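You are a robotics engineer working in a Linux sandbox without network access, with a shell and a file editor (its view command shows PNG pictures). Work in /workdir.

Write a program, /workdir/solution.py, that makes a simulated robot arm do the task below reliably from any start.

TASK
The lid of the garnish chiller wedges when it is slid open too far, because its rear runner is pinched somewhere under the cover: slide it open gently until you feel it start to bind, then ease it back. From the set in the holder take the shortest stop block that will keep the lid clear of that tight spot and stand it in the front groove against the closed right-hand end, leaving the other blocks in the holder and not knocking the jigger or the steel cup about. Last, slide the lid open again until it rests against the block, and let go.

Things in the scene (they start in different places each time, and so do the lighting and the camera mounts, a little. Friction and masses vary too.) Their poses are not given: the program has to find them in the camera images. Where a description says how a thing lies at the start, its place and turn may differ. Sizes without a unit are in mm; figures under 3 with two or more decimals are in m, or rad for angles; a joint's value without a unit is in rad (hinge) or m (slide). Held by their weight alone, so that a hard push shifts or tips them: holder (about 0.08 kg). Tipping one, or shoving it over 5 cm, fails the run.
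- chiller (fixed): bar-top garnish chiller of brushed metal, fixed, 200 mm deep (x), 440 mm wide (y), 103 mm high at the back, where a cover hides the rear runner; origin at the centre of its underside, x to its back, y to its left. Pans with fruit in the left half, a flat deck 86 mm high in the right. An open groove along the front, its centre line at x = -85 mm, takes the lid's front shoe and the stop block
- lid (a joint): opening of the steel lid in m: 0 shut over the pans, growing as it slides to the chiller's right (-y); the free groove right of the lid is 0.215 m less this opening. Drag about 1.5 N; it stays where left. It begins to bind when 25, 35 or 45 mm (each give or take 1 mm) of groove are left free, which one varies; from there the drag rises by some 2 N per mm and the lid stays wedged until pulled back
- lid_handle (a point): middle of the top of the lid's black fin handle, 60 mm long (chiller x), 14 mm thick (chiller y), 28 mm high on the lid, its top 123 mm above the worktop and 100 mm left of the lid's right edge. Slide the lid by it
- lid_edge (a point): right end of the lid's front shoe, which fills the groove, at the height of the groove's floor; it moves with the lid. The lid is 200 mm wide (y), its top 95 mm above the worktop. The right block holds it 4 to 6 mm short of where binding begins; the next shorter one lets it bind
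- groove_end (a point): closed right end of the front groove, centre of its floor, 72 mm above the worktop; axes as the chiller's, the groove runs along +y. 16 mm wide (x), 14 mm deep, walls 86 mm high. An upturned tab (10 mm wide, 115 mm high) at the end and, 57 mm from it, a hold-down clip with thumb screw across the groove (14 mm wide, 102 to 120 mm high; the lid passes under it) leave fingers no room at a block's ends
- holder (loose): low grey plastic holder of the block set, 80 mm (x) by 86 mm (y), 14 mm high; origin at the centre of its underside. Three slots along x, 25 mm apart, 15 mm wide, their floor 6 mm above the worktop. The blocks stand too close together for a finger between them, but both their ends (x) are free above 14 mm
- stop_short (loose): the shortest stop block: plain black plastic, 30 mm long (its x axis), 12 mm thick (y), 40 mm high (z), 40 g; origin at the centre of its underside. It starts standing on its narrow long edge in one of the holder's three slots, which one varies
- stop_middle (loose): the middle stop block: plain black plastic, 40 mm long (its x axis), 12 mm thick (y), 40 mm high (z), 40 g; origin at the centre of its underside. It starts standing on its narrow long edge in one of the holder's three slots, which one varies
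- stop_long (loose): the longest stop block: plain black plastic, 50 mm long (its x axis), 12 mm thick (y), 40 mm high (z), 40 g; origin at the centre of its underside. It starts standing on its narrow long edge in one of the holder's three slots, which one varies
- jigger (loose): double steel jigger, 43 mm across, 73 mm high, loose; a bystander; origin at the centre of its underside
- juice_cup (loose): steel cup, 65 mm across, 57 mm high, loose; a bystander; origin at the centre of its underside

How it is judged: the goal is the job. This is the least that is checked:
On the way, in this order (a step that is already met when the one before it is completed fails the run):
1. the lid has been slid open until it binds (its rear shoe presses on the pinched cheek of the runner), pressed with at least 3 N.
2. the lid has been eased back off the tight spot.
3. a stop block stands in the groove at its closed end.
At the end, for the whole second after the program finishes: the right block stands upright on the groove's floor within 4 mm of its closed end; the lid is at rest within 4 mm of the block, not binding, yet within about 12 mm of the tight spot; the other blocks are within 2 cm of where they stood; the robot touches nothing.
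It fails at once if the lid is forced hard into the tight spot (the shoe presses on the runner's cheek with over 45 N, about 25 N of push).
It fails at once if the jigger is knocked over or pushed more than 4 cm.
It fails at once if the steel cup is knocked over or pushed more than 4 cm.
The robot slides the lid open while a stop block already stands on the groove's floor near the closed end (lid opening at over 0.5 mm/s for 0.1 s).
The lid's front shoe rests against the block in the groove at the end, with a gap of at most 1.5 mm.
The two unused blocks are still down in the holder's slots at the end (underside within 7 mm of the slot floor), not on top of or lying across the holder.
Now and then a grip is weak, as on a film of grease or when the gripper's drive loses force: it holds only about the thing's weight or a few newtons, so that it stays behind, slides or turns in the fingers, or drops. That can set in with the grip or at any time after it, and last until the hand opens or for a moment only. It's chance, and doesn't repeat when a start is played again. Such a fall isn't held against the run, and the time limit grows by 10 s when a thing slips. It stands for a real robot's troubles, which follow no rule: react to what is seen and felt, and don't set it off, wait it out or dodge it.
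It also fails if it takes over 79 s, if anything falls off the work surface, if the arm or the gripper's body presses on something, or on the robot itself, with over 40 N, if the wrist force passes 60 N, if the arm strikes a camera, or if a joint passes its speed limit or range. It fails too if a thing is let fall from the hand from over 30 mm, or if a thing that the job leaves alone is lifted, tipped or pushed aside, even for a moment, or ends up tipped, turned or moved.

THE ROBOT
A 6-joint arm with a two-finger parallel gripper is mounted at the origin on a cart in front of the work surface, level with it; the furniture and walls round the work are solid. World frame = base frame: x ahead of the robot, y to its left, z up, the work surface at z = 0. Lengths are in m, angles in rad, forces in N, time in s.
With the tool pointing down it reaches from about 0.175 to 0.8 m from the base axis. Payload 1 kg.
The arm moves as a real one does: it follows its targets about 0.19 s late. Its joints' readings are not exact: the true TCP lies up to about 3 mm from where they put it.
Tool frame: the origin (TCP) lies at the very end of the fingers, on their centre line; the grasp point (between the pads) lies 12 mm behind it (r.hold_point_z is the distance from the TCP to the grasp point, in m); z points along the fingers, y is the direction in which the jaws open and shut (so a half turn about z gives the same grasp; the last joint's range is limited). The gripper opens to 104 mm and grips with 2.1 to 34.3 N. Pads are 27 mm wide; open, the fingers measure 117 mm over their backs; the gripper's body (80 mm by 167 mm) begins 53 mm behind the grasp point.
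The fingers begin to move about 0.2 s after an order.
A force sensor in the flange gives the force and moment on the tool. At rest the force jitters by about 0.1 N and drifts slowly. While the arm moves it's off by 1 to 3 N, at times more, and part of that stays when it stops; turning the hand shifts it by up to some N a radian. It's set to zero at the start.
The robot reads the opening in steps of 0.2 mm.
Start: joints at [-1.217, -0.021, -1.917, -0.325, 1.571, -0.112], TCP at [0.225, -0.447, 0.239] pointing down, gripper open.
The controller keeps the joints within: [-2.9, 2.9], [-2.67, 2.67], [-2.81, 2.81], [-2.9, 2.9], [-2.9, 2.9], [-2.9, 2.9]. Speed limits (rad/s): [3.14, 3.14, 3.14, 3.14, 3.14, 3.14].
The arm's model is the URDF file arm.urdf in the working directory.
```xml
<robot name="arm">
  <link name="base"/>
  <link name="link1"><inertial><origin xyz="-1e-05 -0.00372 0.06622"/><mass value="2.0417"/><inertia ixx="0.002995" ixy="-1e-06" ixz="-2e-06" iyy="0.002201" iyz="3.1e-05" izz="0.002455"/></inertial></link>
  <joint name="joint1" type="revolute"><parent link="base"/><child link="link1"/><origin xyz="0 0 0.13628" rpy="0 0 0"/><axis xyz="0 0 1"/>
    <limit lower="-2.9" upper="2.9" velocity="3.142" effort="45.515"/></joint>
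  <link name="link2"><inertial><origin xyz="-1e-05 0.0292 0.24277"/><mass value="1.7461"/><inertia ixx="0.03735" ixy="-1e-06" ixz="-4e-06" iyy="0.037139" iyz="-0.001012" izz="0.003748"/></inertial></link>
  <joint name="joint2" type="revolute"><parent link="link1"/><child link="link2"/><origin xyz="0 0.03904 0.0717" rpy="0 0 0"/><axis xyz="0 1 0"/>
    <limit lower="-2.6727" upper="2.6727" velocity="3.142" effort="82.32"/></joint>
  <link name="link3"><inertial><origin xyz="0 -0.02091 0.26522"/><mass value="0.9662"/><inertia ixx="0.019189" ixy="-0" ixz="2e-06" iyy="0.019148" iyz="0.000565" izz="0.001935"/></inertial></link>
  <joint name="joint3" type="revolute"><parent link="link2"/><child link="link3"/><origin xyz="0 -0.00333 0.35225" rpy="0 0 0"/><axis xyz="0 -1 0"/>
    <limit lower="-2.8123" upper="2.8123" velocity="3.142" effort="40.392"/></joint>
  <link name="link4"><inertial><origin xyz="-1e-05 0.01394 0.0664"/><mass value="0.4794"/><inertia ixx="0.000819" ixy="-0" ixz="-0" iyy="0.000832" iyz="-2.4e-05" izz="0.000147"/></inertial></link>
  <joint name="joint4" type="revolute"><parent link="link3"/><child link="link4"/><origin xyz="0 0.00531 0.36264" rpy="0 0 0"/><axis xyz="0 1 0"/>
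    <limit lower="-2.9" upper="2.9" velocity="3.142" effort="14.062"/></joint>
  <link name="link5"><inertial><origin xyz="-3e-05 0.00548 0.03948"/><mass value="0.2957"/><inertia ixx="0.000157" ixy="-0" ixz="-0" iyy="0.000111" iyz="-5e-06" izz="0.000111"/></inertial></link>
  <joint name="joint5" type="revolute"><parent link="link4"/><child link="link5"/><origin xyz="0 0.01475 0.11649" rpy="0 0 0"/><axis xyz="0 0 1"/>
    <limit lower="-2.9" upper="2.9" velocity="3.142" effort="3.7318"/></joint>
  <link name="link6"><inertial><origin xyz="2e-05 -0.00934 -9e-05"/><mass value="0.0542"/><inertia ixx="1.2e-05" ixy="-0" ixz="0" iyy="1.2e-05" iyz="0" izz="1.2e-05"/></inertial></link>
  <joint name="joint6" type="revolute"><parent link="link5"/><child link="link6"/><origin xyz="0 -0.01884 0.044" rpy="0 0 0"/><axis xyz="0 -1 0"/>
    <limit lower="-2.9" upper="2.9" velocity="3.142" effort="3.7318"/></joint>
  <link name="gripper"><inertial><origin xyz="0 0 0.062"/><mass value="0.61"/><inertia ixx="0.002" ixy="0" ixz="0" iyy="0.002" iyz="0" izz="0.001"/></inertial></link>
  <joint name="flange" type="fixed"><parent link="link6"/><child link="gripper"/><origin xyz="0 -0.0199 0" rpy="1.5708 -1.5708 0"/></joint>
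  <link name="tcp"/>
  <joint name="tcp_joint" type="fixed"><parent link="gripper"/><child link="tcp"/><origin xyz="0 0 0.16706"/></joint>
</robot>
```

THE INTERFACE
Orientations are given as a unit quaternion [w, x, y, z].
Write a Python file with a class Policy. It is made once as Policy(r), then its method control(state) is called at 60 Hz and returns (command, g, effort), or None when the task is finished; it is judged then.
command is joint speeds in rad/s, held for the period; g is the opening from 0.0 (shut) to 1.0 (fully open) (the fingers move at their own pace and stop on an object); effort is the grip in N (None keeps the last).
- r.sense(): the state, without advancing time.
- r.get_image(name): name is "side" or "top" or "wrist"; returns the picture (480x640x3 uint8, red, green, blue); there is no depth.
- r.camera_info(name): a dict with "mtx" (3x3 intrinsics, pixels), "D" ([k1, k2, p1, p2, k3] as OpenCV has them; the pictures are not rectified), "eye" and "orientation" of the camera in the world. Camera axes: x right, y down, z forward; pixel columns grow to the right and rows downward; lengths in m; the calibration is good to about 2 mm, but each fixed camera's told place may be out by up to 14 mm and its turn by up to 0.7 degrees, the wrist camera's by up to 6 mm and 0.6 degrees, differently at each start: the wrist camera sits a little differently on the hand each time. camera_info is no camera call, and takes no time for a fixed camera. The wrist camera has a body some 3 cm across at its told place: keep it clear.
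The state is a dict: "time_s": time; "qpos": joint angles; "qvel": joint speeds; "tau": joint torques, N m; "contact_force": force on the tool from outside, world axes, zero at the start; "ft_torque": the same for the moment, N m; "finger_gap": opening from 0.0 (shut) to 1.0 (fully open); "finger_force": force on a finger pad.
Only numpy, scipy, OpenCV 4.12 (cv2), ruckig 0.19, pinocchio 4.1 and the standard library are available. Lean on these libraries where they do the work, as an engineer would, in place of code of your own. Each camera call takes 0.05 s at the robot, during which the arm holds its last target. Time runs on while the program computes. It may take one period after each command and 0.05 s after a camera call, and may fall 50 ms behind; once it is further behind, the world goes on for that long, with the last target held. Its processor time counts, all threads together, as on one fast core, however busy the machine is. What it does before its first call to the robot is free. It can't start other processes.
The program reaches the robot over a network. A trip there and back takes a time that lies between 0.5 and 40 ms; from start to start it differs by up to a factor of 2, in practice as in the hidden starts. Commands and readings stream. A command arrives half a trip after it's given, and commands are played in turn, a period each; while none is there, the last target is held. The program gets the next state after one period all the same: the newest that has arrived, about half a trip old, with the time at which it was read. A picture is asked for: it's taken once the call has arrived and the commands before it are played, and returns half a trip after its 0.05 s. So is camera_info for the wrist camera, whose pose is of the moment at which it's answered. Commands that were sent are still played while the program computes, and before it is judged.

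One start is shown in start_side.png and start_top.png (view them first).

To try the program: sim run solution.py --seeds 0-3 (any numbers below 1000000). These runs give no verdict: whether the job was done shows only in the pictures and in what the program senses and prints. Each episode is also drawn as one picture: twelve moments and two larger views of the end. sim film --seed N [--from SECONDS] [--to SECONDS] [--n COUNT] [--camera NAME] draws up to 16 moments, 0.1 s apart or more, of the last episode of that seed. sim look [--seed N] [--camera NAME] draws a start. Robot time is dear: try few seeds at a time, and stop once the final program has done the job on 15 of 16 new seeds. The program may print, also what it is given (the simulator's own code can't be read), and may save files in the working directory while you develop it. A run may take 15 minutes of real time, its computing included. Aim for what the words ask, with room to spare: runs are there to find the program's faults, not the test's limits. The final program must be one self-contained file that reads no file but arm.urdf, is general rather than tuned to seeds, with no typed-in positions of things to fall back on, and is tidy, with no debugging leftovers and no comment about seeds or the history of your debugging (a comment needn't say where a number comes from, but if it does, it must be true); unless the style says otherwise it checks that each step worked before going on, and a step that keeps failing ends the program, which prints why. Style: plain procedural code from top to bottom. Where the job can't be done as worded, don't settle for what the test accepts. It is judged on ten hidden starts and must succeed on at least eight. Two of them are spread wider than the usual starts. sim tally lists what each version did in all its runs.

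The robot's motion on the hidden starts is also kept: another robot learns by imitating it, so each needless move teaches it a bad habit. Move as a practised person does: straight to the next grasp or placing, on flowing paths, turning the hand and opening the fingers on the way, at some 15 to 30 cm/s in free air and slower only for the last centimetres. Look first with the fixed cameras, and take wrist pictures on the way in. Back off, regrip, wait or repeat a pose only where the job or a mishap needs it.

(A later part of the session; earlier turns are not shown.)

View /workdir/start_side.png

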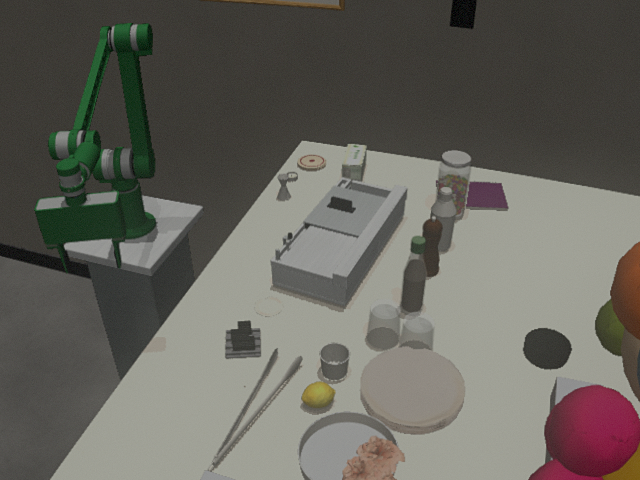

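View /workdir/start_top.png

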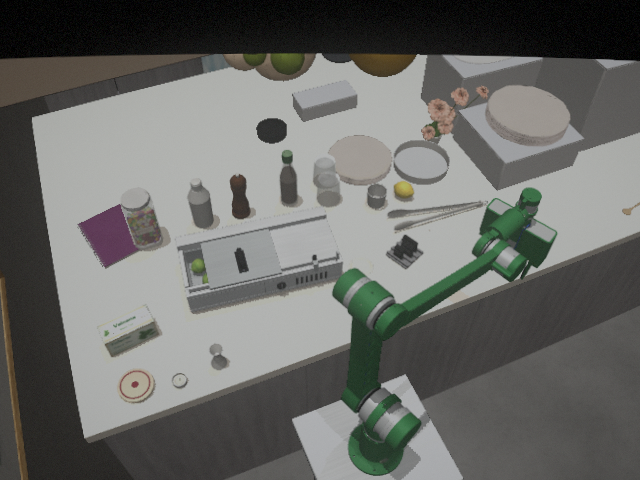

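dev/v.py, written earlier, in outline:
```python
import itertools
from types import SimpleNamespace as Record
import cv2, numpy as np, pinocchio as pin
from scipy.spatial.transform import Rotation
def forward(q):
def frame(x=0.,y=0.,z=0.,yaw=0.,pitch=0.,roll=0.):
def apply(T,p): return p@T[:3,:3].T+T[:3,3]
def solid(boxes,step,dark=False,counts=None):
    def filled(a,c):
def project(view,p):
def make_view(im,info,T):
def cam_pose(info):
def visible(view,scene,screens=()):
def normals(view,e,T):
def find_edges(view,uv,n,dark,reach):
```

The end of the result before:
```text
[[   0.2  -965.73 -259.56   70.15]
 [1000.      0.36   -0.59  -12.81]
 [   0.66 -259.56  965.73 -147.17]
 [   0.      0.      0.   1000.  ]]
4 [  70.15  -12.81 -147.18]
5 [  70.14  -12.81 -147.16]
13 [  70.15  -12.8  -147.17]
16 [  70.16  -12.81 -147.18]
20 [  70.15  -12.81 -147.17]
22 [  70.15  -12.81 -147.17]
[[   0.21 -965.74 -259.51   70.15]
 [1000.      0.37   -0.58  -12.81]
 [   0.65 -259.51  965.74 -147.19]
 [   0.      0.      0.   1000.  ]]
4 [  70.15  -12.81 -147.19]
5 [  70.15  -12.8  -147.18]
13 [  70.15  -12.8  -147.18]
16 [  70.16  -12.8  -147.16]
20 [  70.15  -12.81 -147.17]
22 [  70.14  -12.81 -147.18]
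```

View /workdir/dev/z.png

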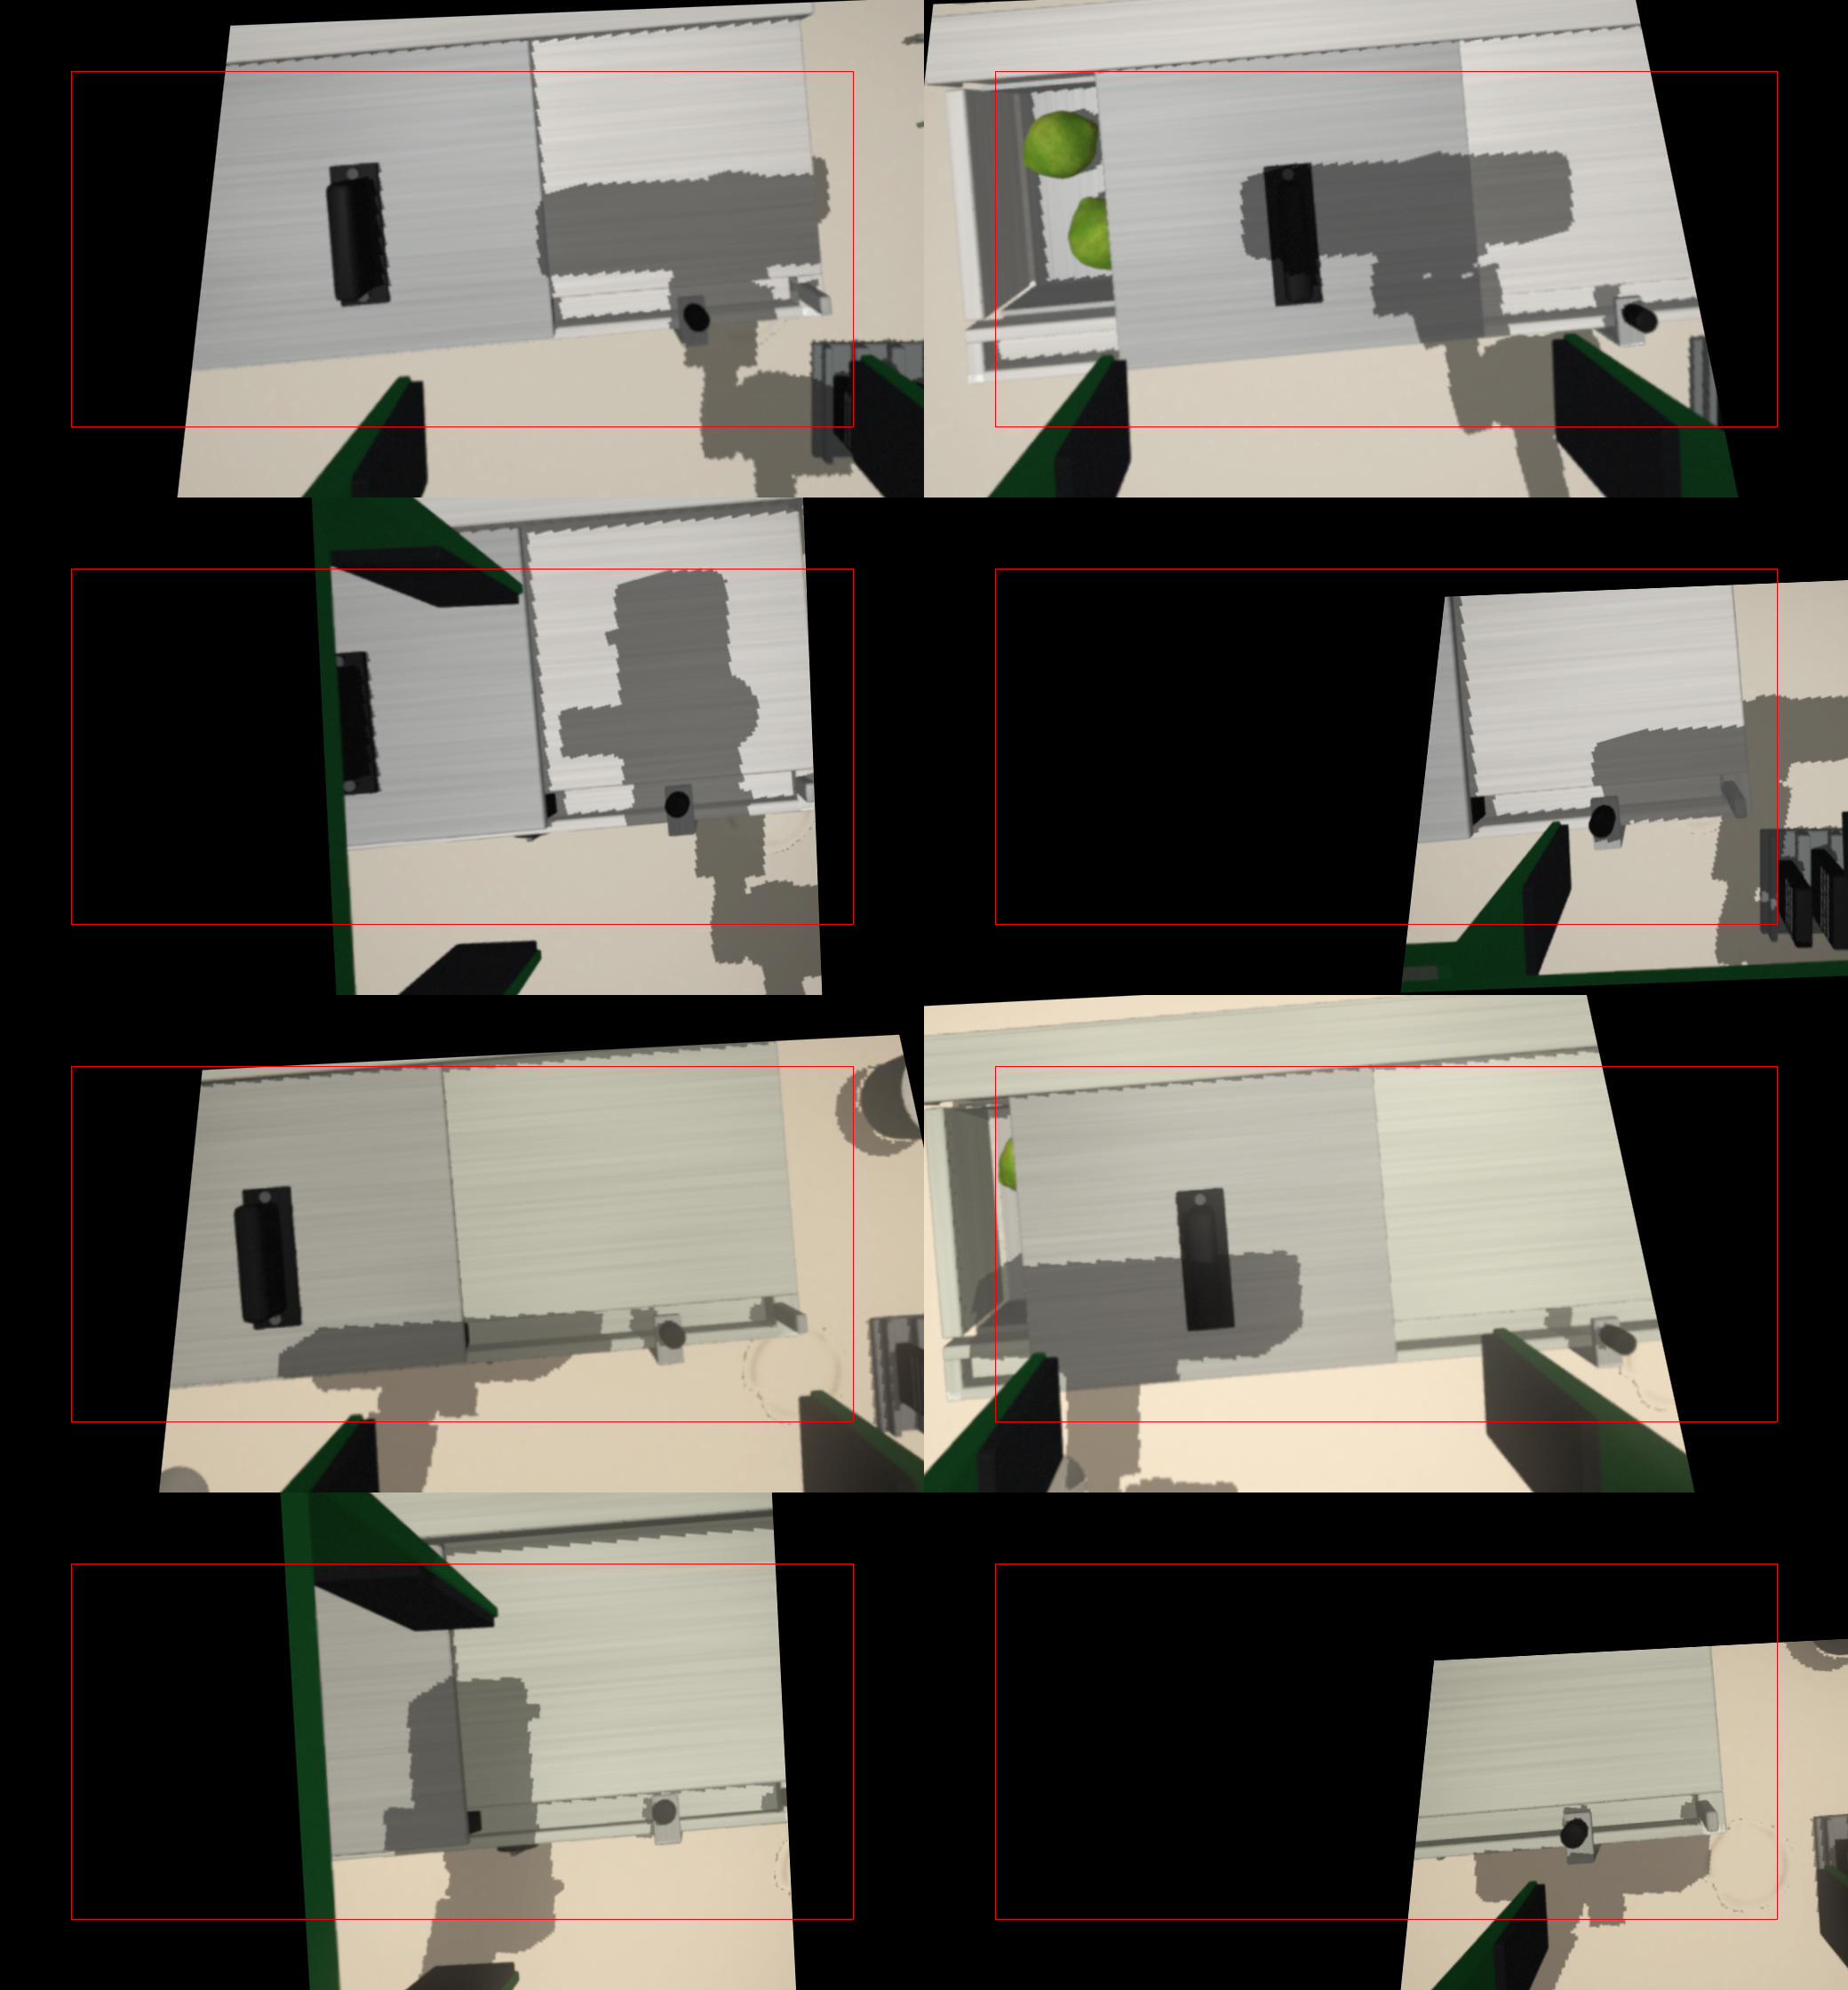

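```bash
cd /workdir; cat > dev/ba.py <<'E'
import sys,pickle;sys.path.insert(0,'dev')
from v import *
from scipy.optimize import least_squares
np.set_printoptions(precision=2,suppress=True,linewidth=200)
G=dict(front=-100,right=-220,left=220,deck=86,g0=-93,g1=-77,ye=-205,cov=65,covz=103,tab0=-210,tab1=-205,tabz=115,tabw=5,c0=-148,c1=-134,cx0=-104,cx1=-77,cz=105,sx=-85,sy=-141,sr=6,sz=120,
 lx0=-96,lz=95,hx=-30,pl=38,pw=13,pz=97,hz=121,hl=30,hw=7,lw=100,sh=100,
 hoX=40,hoY=43,hoZ=14,rib=37.5,slot=7.5,bt=6,bh=40,bl=0,
 padx=13.5,padz0=-38,padz1=0,padt=3,pady=0)
if len(sys.argv)>1: G.update(pickle.load(open('dev/G.pkl','rb'))[0])
def boxes(g):
    g=Record(**g)
    return dict(
    body=[(g.front,100,g.right,g.left,0,72),(g.front,g.g0,g.right,g.left,72,g.deck),(g.g1,100,g.right,g.left,72,g.deck),(g.g0,g.g1,g.right,g.ye,72,g.deck),(g.cov,100,g.right,g.left,g.deck,g.covz),
      (-85-g.tabw,-85+g.tabw,g.tab0,g.tab1,g.deck,g.tabz),(g.cx0,g.cx1,g.c0,g.c1,102,g.cz),(g.cx0,g.front,g.c0,g.c1,70,102)],
    lid=[(g.lx0,g.cov,-g.lw,g.lw,92,g.lz)],
    handle=[(g.hx-g.pl,g.hx+g.pl,-g.pw,g.pw,g.lz,g.pz),(g.hx-g.hl,g.hx+g.hl,-g.hw,g.hw,g.pz,g.hz)],
    holder=[(-g.hoX,g.hoX,-g.hoY,g.hoY,0,6)]+[(-g.hoX,g.hoX,a,b,6,g.hoZ) for a,b in [(-g.rib,-25-g.slot),(-25+g.slot,-g.slot),(g.slot,25-g.slot),(25+g.slot,g.rib)]],
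    **{f'b{L}':[(-L/2-g.bl,L/2+g.bl,-g.bt,g.bt,0,g.bh)] for L in (30,40,50)},
    padL=[(-g.padx,g.padx,g.pady,g.pady+g.padt,g.padz0,g.padz1)],padR=[(-g.padx,g.padx,-g.pady-g.padt,-g.pady,g.padz0,g.padz1)])
def screw(g):
    a=np.arange(16)*np.pi/8;r=np.c_[np.cos(a),np.sin(a),0*a];t=np.c_[-np.sin(a),np.cos(a),0*a];z=np.tile([0,0,1.],(16,1))
    c=np.array([g['sx'],g['sy'],0])
    return np.concatenate([np.stack([(c+g['sr']*r+z*h)*MM,t,r,z*s],1) for h,s in ((g['sz'],1),(g['cz'],-1))])
def shapes(g):
    S={k:solid(b,dict(body=6,lid=6).get(k,3),k not in('body','lid','holder')) for k,b in boxes(g).items()}
    S['screw']=Record(edges=screw(g),lo=np.array([[g['sx']-4,g['sy']-4,g['cz']+1]])*MM,hi=np.array([[g['sx']+4,g['sy']+4,g['sz']-1]])*MM,dark=True);return S
def pts(S,g):
    P={k:np.einsum('nbij,bij->ni',S[k].W,np.array(b).reshape(-1,3,2))*MM for k,b in boxes(g).items()};P['screw']=screw(g)[:,0];return P
FING=[solid([(-17,17,s*3.2,s*9,-20,2)[:2]+tuple(sorted((s*3.2,s*12)))+(-20,2),(-17,17)+tuple(sorted((s*3.2,s*22)))+(-70,-20)],50) for s in (1,-1)]
BODY=solid([(-40,42,-84,84,-140,-63)],50)
D=[pickle.load(open(f'dev/d/p1_{s}.pkl','rb')) for s in (0,1)]
p=D[0]['pics'][0];M0=np.linalg.inv(forward(p['st'][1]['qpos']))@cam_pose(p['c0'])
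V=[]
for s in (0,1):
    for i,p in enumerate(D[s]['pics']):
        if p['tag']=='mv':continue
        v=make_view(p['im'],p['c0'],None);v.q=p['st'][2]['qpos'];v.gap=p['st'][2]['finger_gap']*.104;v.s=s;v.i=i;v.tag=p['tag'];V.append(v)
def init(C,d,lid,H):
    T=frame(*C)@frame(d[0]*MM,d[1]*MM,0,np.radians(d[2]))
    return np.r_[np.zeros(12),T[0,3]/MM,T[1,3]/MM,0,np.degrees(np.arctan2(T[1,0],T[0,0])),lid,H,np.zeros(6)]
X=[init((.605,-.035,0,-.275),(43.6,24.1,4.95),31,(411,-260,0,-15)),init((.585,.04,0,.1),(31.1,37.7,5.1),70,(528,-304,0,9))]
if len(sys.argv)>1: X=pickle.load(open('dev/G.pkl','rb'))[1]
SX=np.r_[[4]*3,[.5]*3,[.2]*6,50,50,.01,10,50,50,50,.01,10,[5,1]*3]
def place(x,v):
    r=np.radians
    T=forward(v.q+r(x[6:12]));v.T=T@M0@frame(*x[:3]*MM,*r(x[3:6]))
    C=frame(*x[12:15]*MM,r(x[15]));L=C@frame(0,x[16]*MM);H=frame(*x[17:20]*MM,r(x[20]))
    v.L,v.R=T@frame(0,v.gap/2),T@frame(0,-v.gap/2);v.tool=T
    o=dict(body=C,screw=C,lid=L,handle=L,holder=H,padL=v.L,padR=v.R)
    for k,(n,y) in enumerate((('b30',-25),('b50',0),('b40',25))): o[n]=H@frame(x[21+2*k]*MM,(y+x[22+2*k])*MM,.006)
    return o
def screens(v): return [(FING[0],v.L),(FING[1],v.R),(BODY,v.tool)]
def rnd(reach,free,use,scale=1.):
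    global X
    S=shapes(G);obs=[]
    for v in V:
        o=place(X[v.s],v);ks=list(o);sc=[(S[k],o[k]) for k in ks]
        vis=visible(v,sc,screens(v));vis2=visible(v,sc[5:7],[(BODY,v.tool)]);vis[5:7]=vis2
        L=[]
        for k,idx in zip(ks,vis):
            if k not in use or len(idx)==0:continue
            if k.startswith('pad'):
                if v.gap<.025 or v.tag not in('start','g','end'):continue
                e=S[k].edges[idx];idx=idx[np.abs(e[:,0,1])<(abs(G['pady'])+G['padt']*.9)*MM]
                if len(idx)==0:continue
            uv,n=normals(v,S[k].edges[idx],o[k]);off,w=find_edges(v,uv,n,S[k].dark,reach);m=w>0
            L.append((k,idx[m],(uv+off[:,None]*n)[m],n[m],w[m]))
        obs.append(L)
    g0=np.array([G[k] for k in free]);n=len(X[0])
    def res(z):
        g=dict(G);g.update(zip(free,z[2*n:]));P=pts(S,g);out=[]
        for v,L in zip(V,obs):
            o=place(z[v.s*n:v.s*n+n],v)
            for k,idx,t,nn,w in L: out.append(((project(v,apply(o[k],P[k][idx]))-t)*nn).sum(1)*w)
        r=np.concatenate(out)/scale;res.r=r*scale
        r=np.sign(r)*np.sqrt(np.log1p(r*r))
        pr=[(z[s*n:s*n+n]-np.r_[np.zeros(12),X[s][12:14],0,X[s][15:19],0,X[s][20],np.zeros(6)])/SX*3 for s in (0,1)]
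        return np.r_[r,pr[0],pr[1],(z[2*n:]-g0)/1.]
    z=least_squares(res,np.r_[X[0],X[1],g0],max_nfev=8,x_scale='jac').x
    X=[z[:n],z[n:2*n]];G.update(zip(free,z[2*n:]));res(z);print(reach,len(res.r),np.median(abs(res.r)),(abs(res.r)<1).mean())
def show(name,sel):
    S=shapes(G);ims=[]
    for v in V:
        if (v.s,v.i) in sel:
            o=place(X[v.s],v);ims.append(draw(v,[(S[k],o[k]) for k in o],screens(v)[2:],k=1.5))
    cv2.imwrite(name,np.vstack([np.hstack(ims[i:i+2]) for i in range(0,len(ims),2)]))
if __name__=='__main__':
    ch=['body','screw','lid','handle'];ho=['holder','b30','b40','b50']
    if len(sys.argv)==1:
        for r in (25,18,12): rnd(r,['hx'],['handle','screw','b30','b40','b50','holder'],4)
        for r in (10,8,6): rnd(r,['hx','cov','sx','sy','lx0','pl','pw'],ch+ho,2)
    show('dev/z.png',[(0,4),(0,9),(0,18),(1,13),(1,17),(1,21)])
    print(X[0],X[1],{k:round(float(v),2) for k,v in G.items()},sep='\n');pickle.dump((G,X),open('dev/G.pkl','wb'))
E
time python3 dev/ba.py
```

View /workdir/dev/z.png

```text
25 7651 3.971704071020848 0.1612861063913214
18 8156 2.1115943213125656 0.2926679744973026
12 8017 1.4047977530020845 0.377447923163278
10 13585 0.972193092198997 0.5087964666912035
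8 12956 0.8637813247718743 0.5599722136461871
6 12691 0.7793732323606715 0.5984555984555985
[  -1.86   -2.05    1.05    0.24    0.41    0.13    0.      0.1     0.2     0.17   -0.11    0.02  655.37  -26.95    0.    -10.91   33.11  415.49 -267.92   -0.    -15.71   -1.18    0.37    1.94
    0.34   -1.38    0.03]
[   4.31    0.02    0.78    0.06    0.17    0.46   -0.     -0.19    0.07    0.28   -0.43    0.02  612.18   71.98    0.     10.48   67.17  521.73 -308.64   -0.      9.63   -5.02    0.15   -3.46
    0.07   -0.26   -0.26]
{'front': -100.0, 'right': -220.0, 'left': 220.0, 'deck': 86.0, 'g0': -93.0, 'g1': -77.0, 'ye': -205.0, 'cov': 66.98, 'covz': 103.0, 'tab0': -210.0, 'tab1': -205.0, 'tabz': 115.0, 'tabw': 5.0, 'c0': -148.0, 'c1': -134.0, 'cx0': -104.0, 'cx1': -77.0, 'cz': 105.0, 'sx': -85.19, 'sy': -141.09, 'sr': 6.0, 'sz': 120.0, 'lx0': -96.09, 'lz': 95.0, 'hx': -29.95, 'pl': 38.07, 'pw': 12.83, 'pz': 97.0, 'hz': 121.0, 'hl': 30.0, 'hw': 7.0, 'lw': 100.0, 'sh': 100.0, 'hoX': 40.0, 'hoY': 43.0, 'hoZ': 14.0, 'rib': 37.5, 'slot': 7.5, 'bt': 6.0, 'bh': 40.0, 'bl': 0.0, 'padx': 13.5, 'padz0': -38.0, 'padz1': 0.0, 'padt': 3.0, 'pady': 0.0}

real	0m34.471s
user	0m57.237s
sys	0m0.994s
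```

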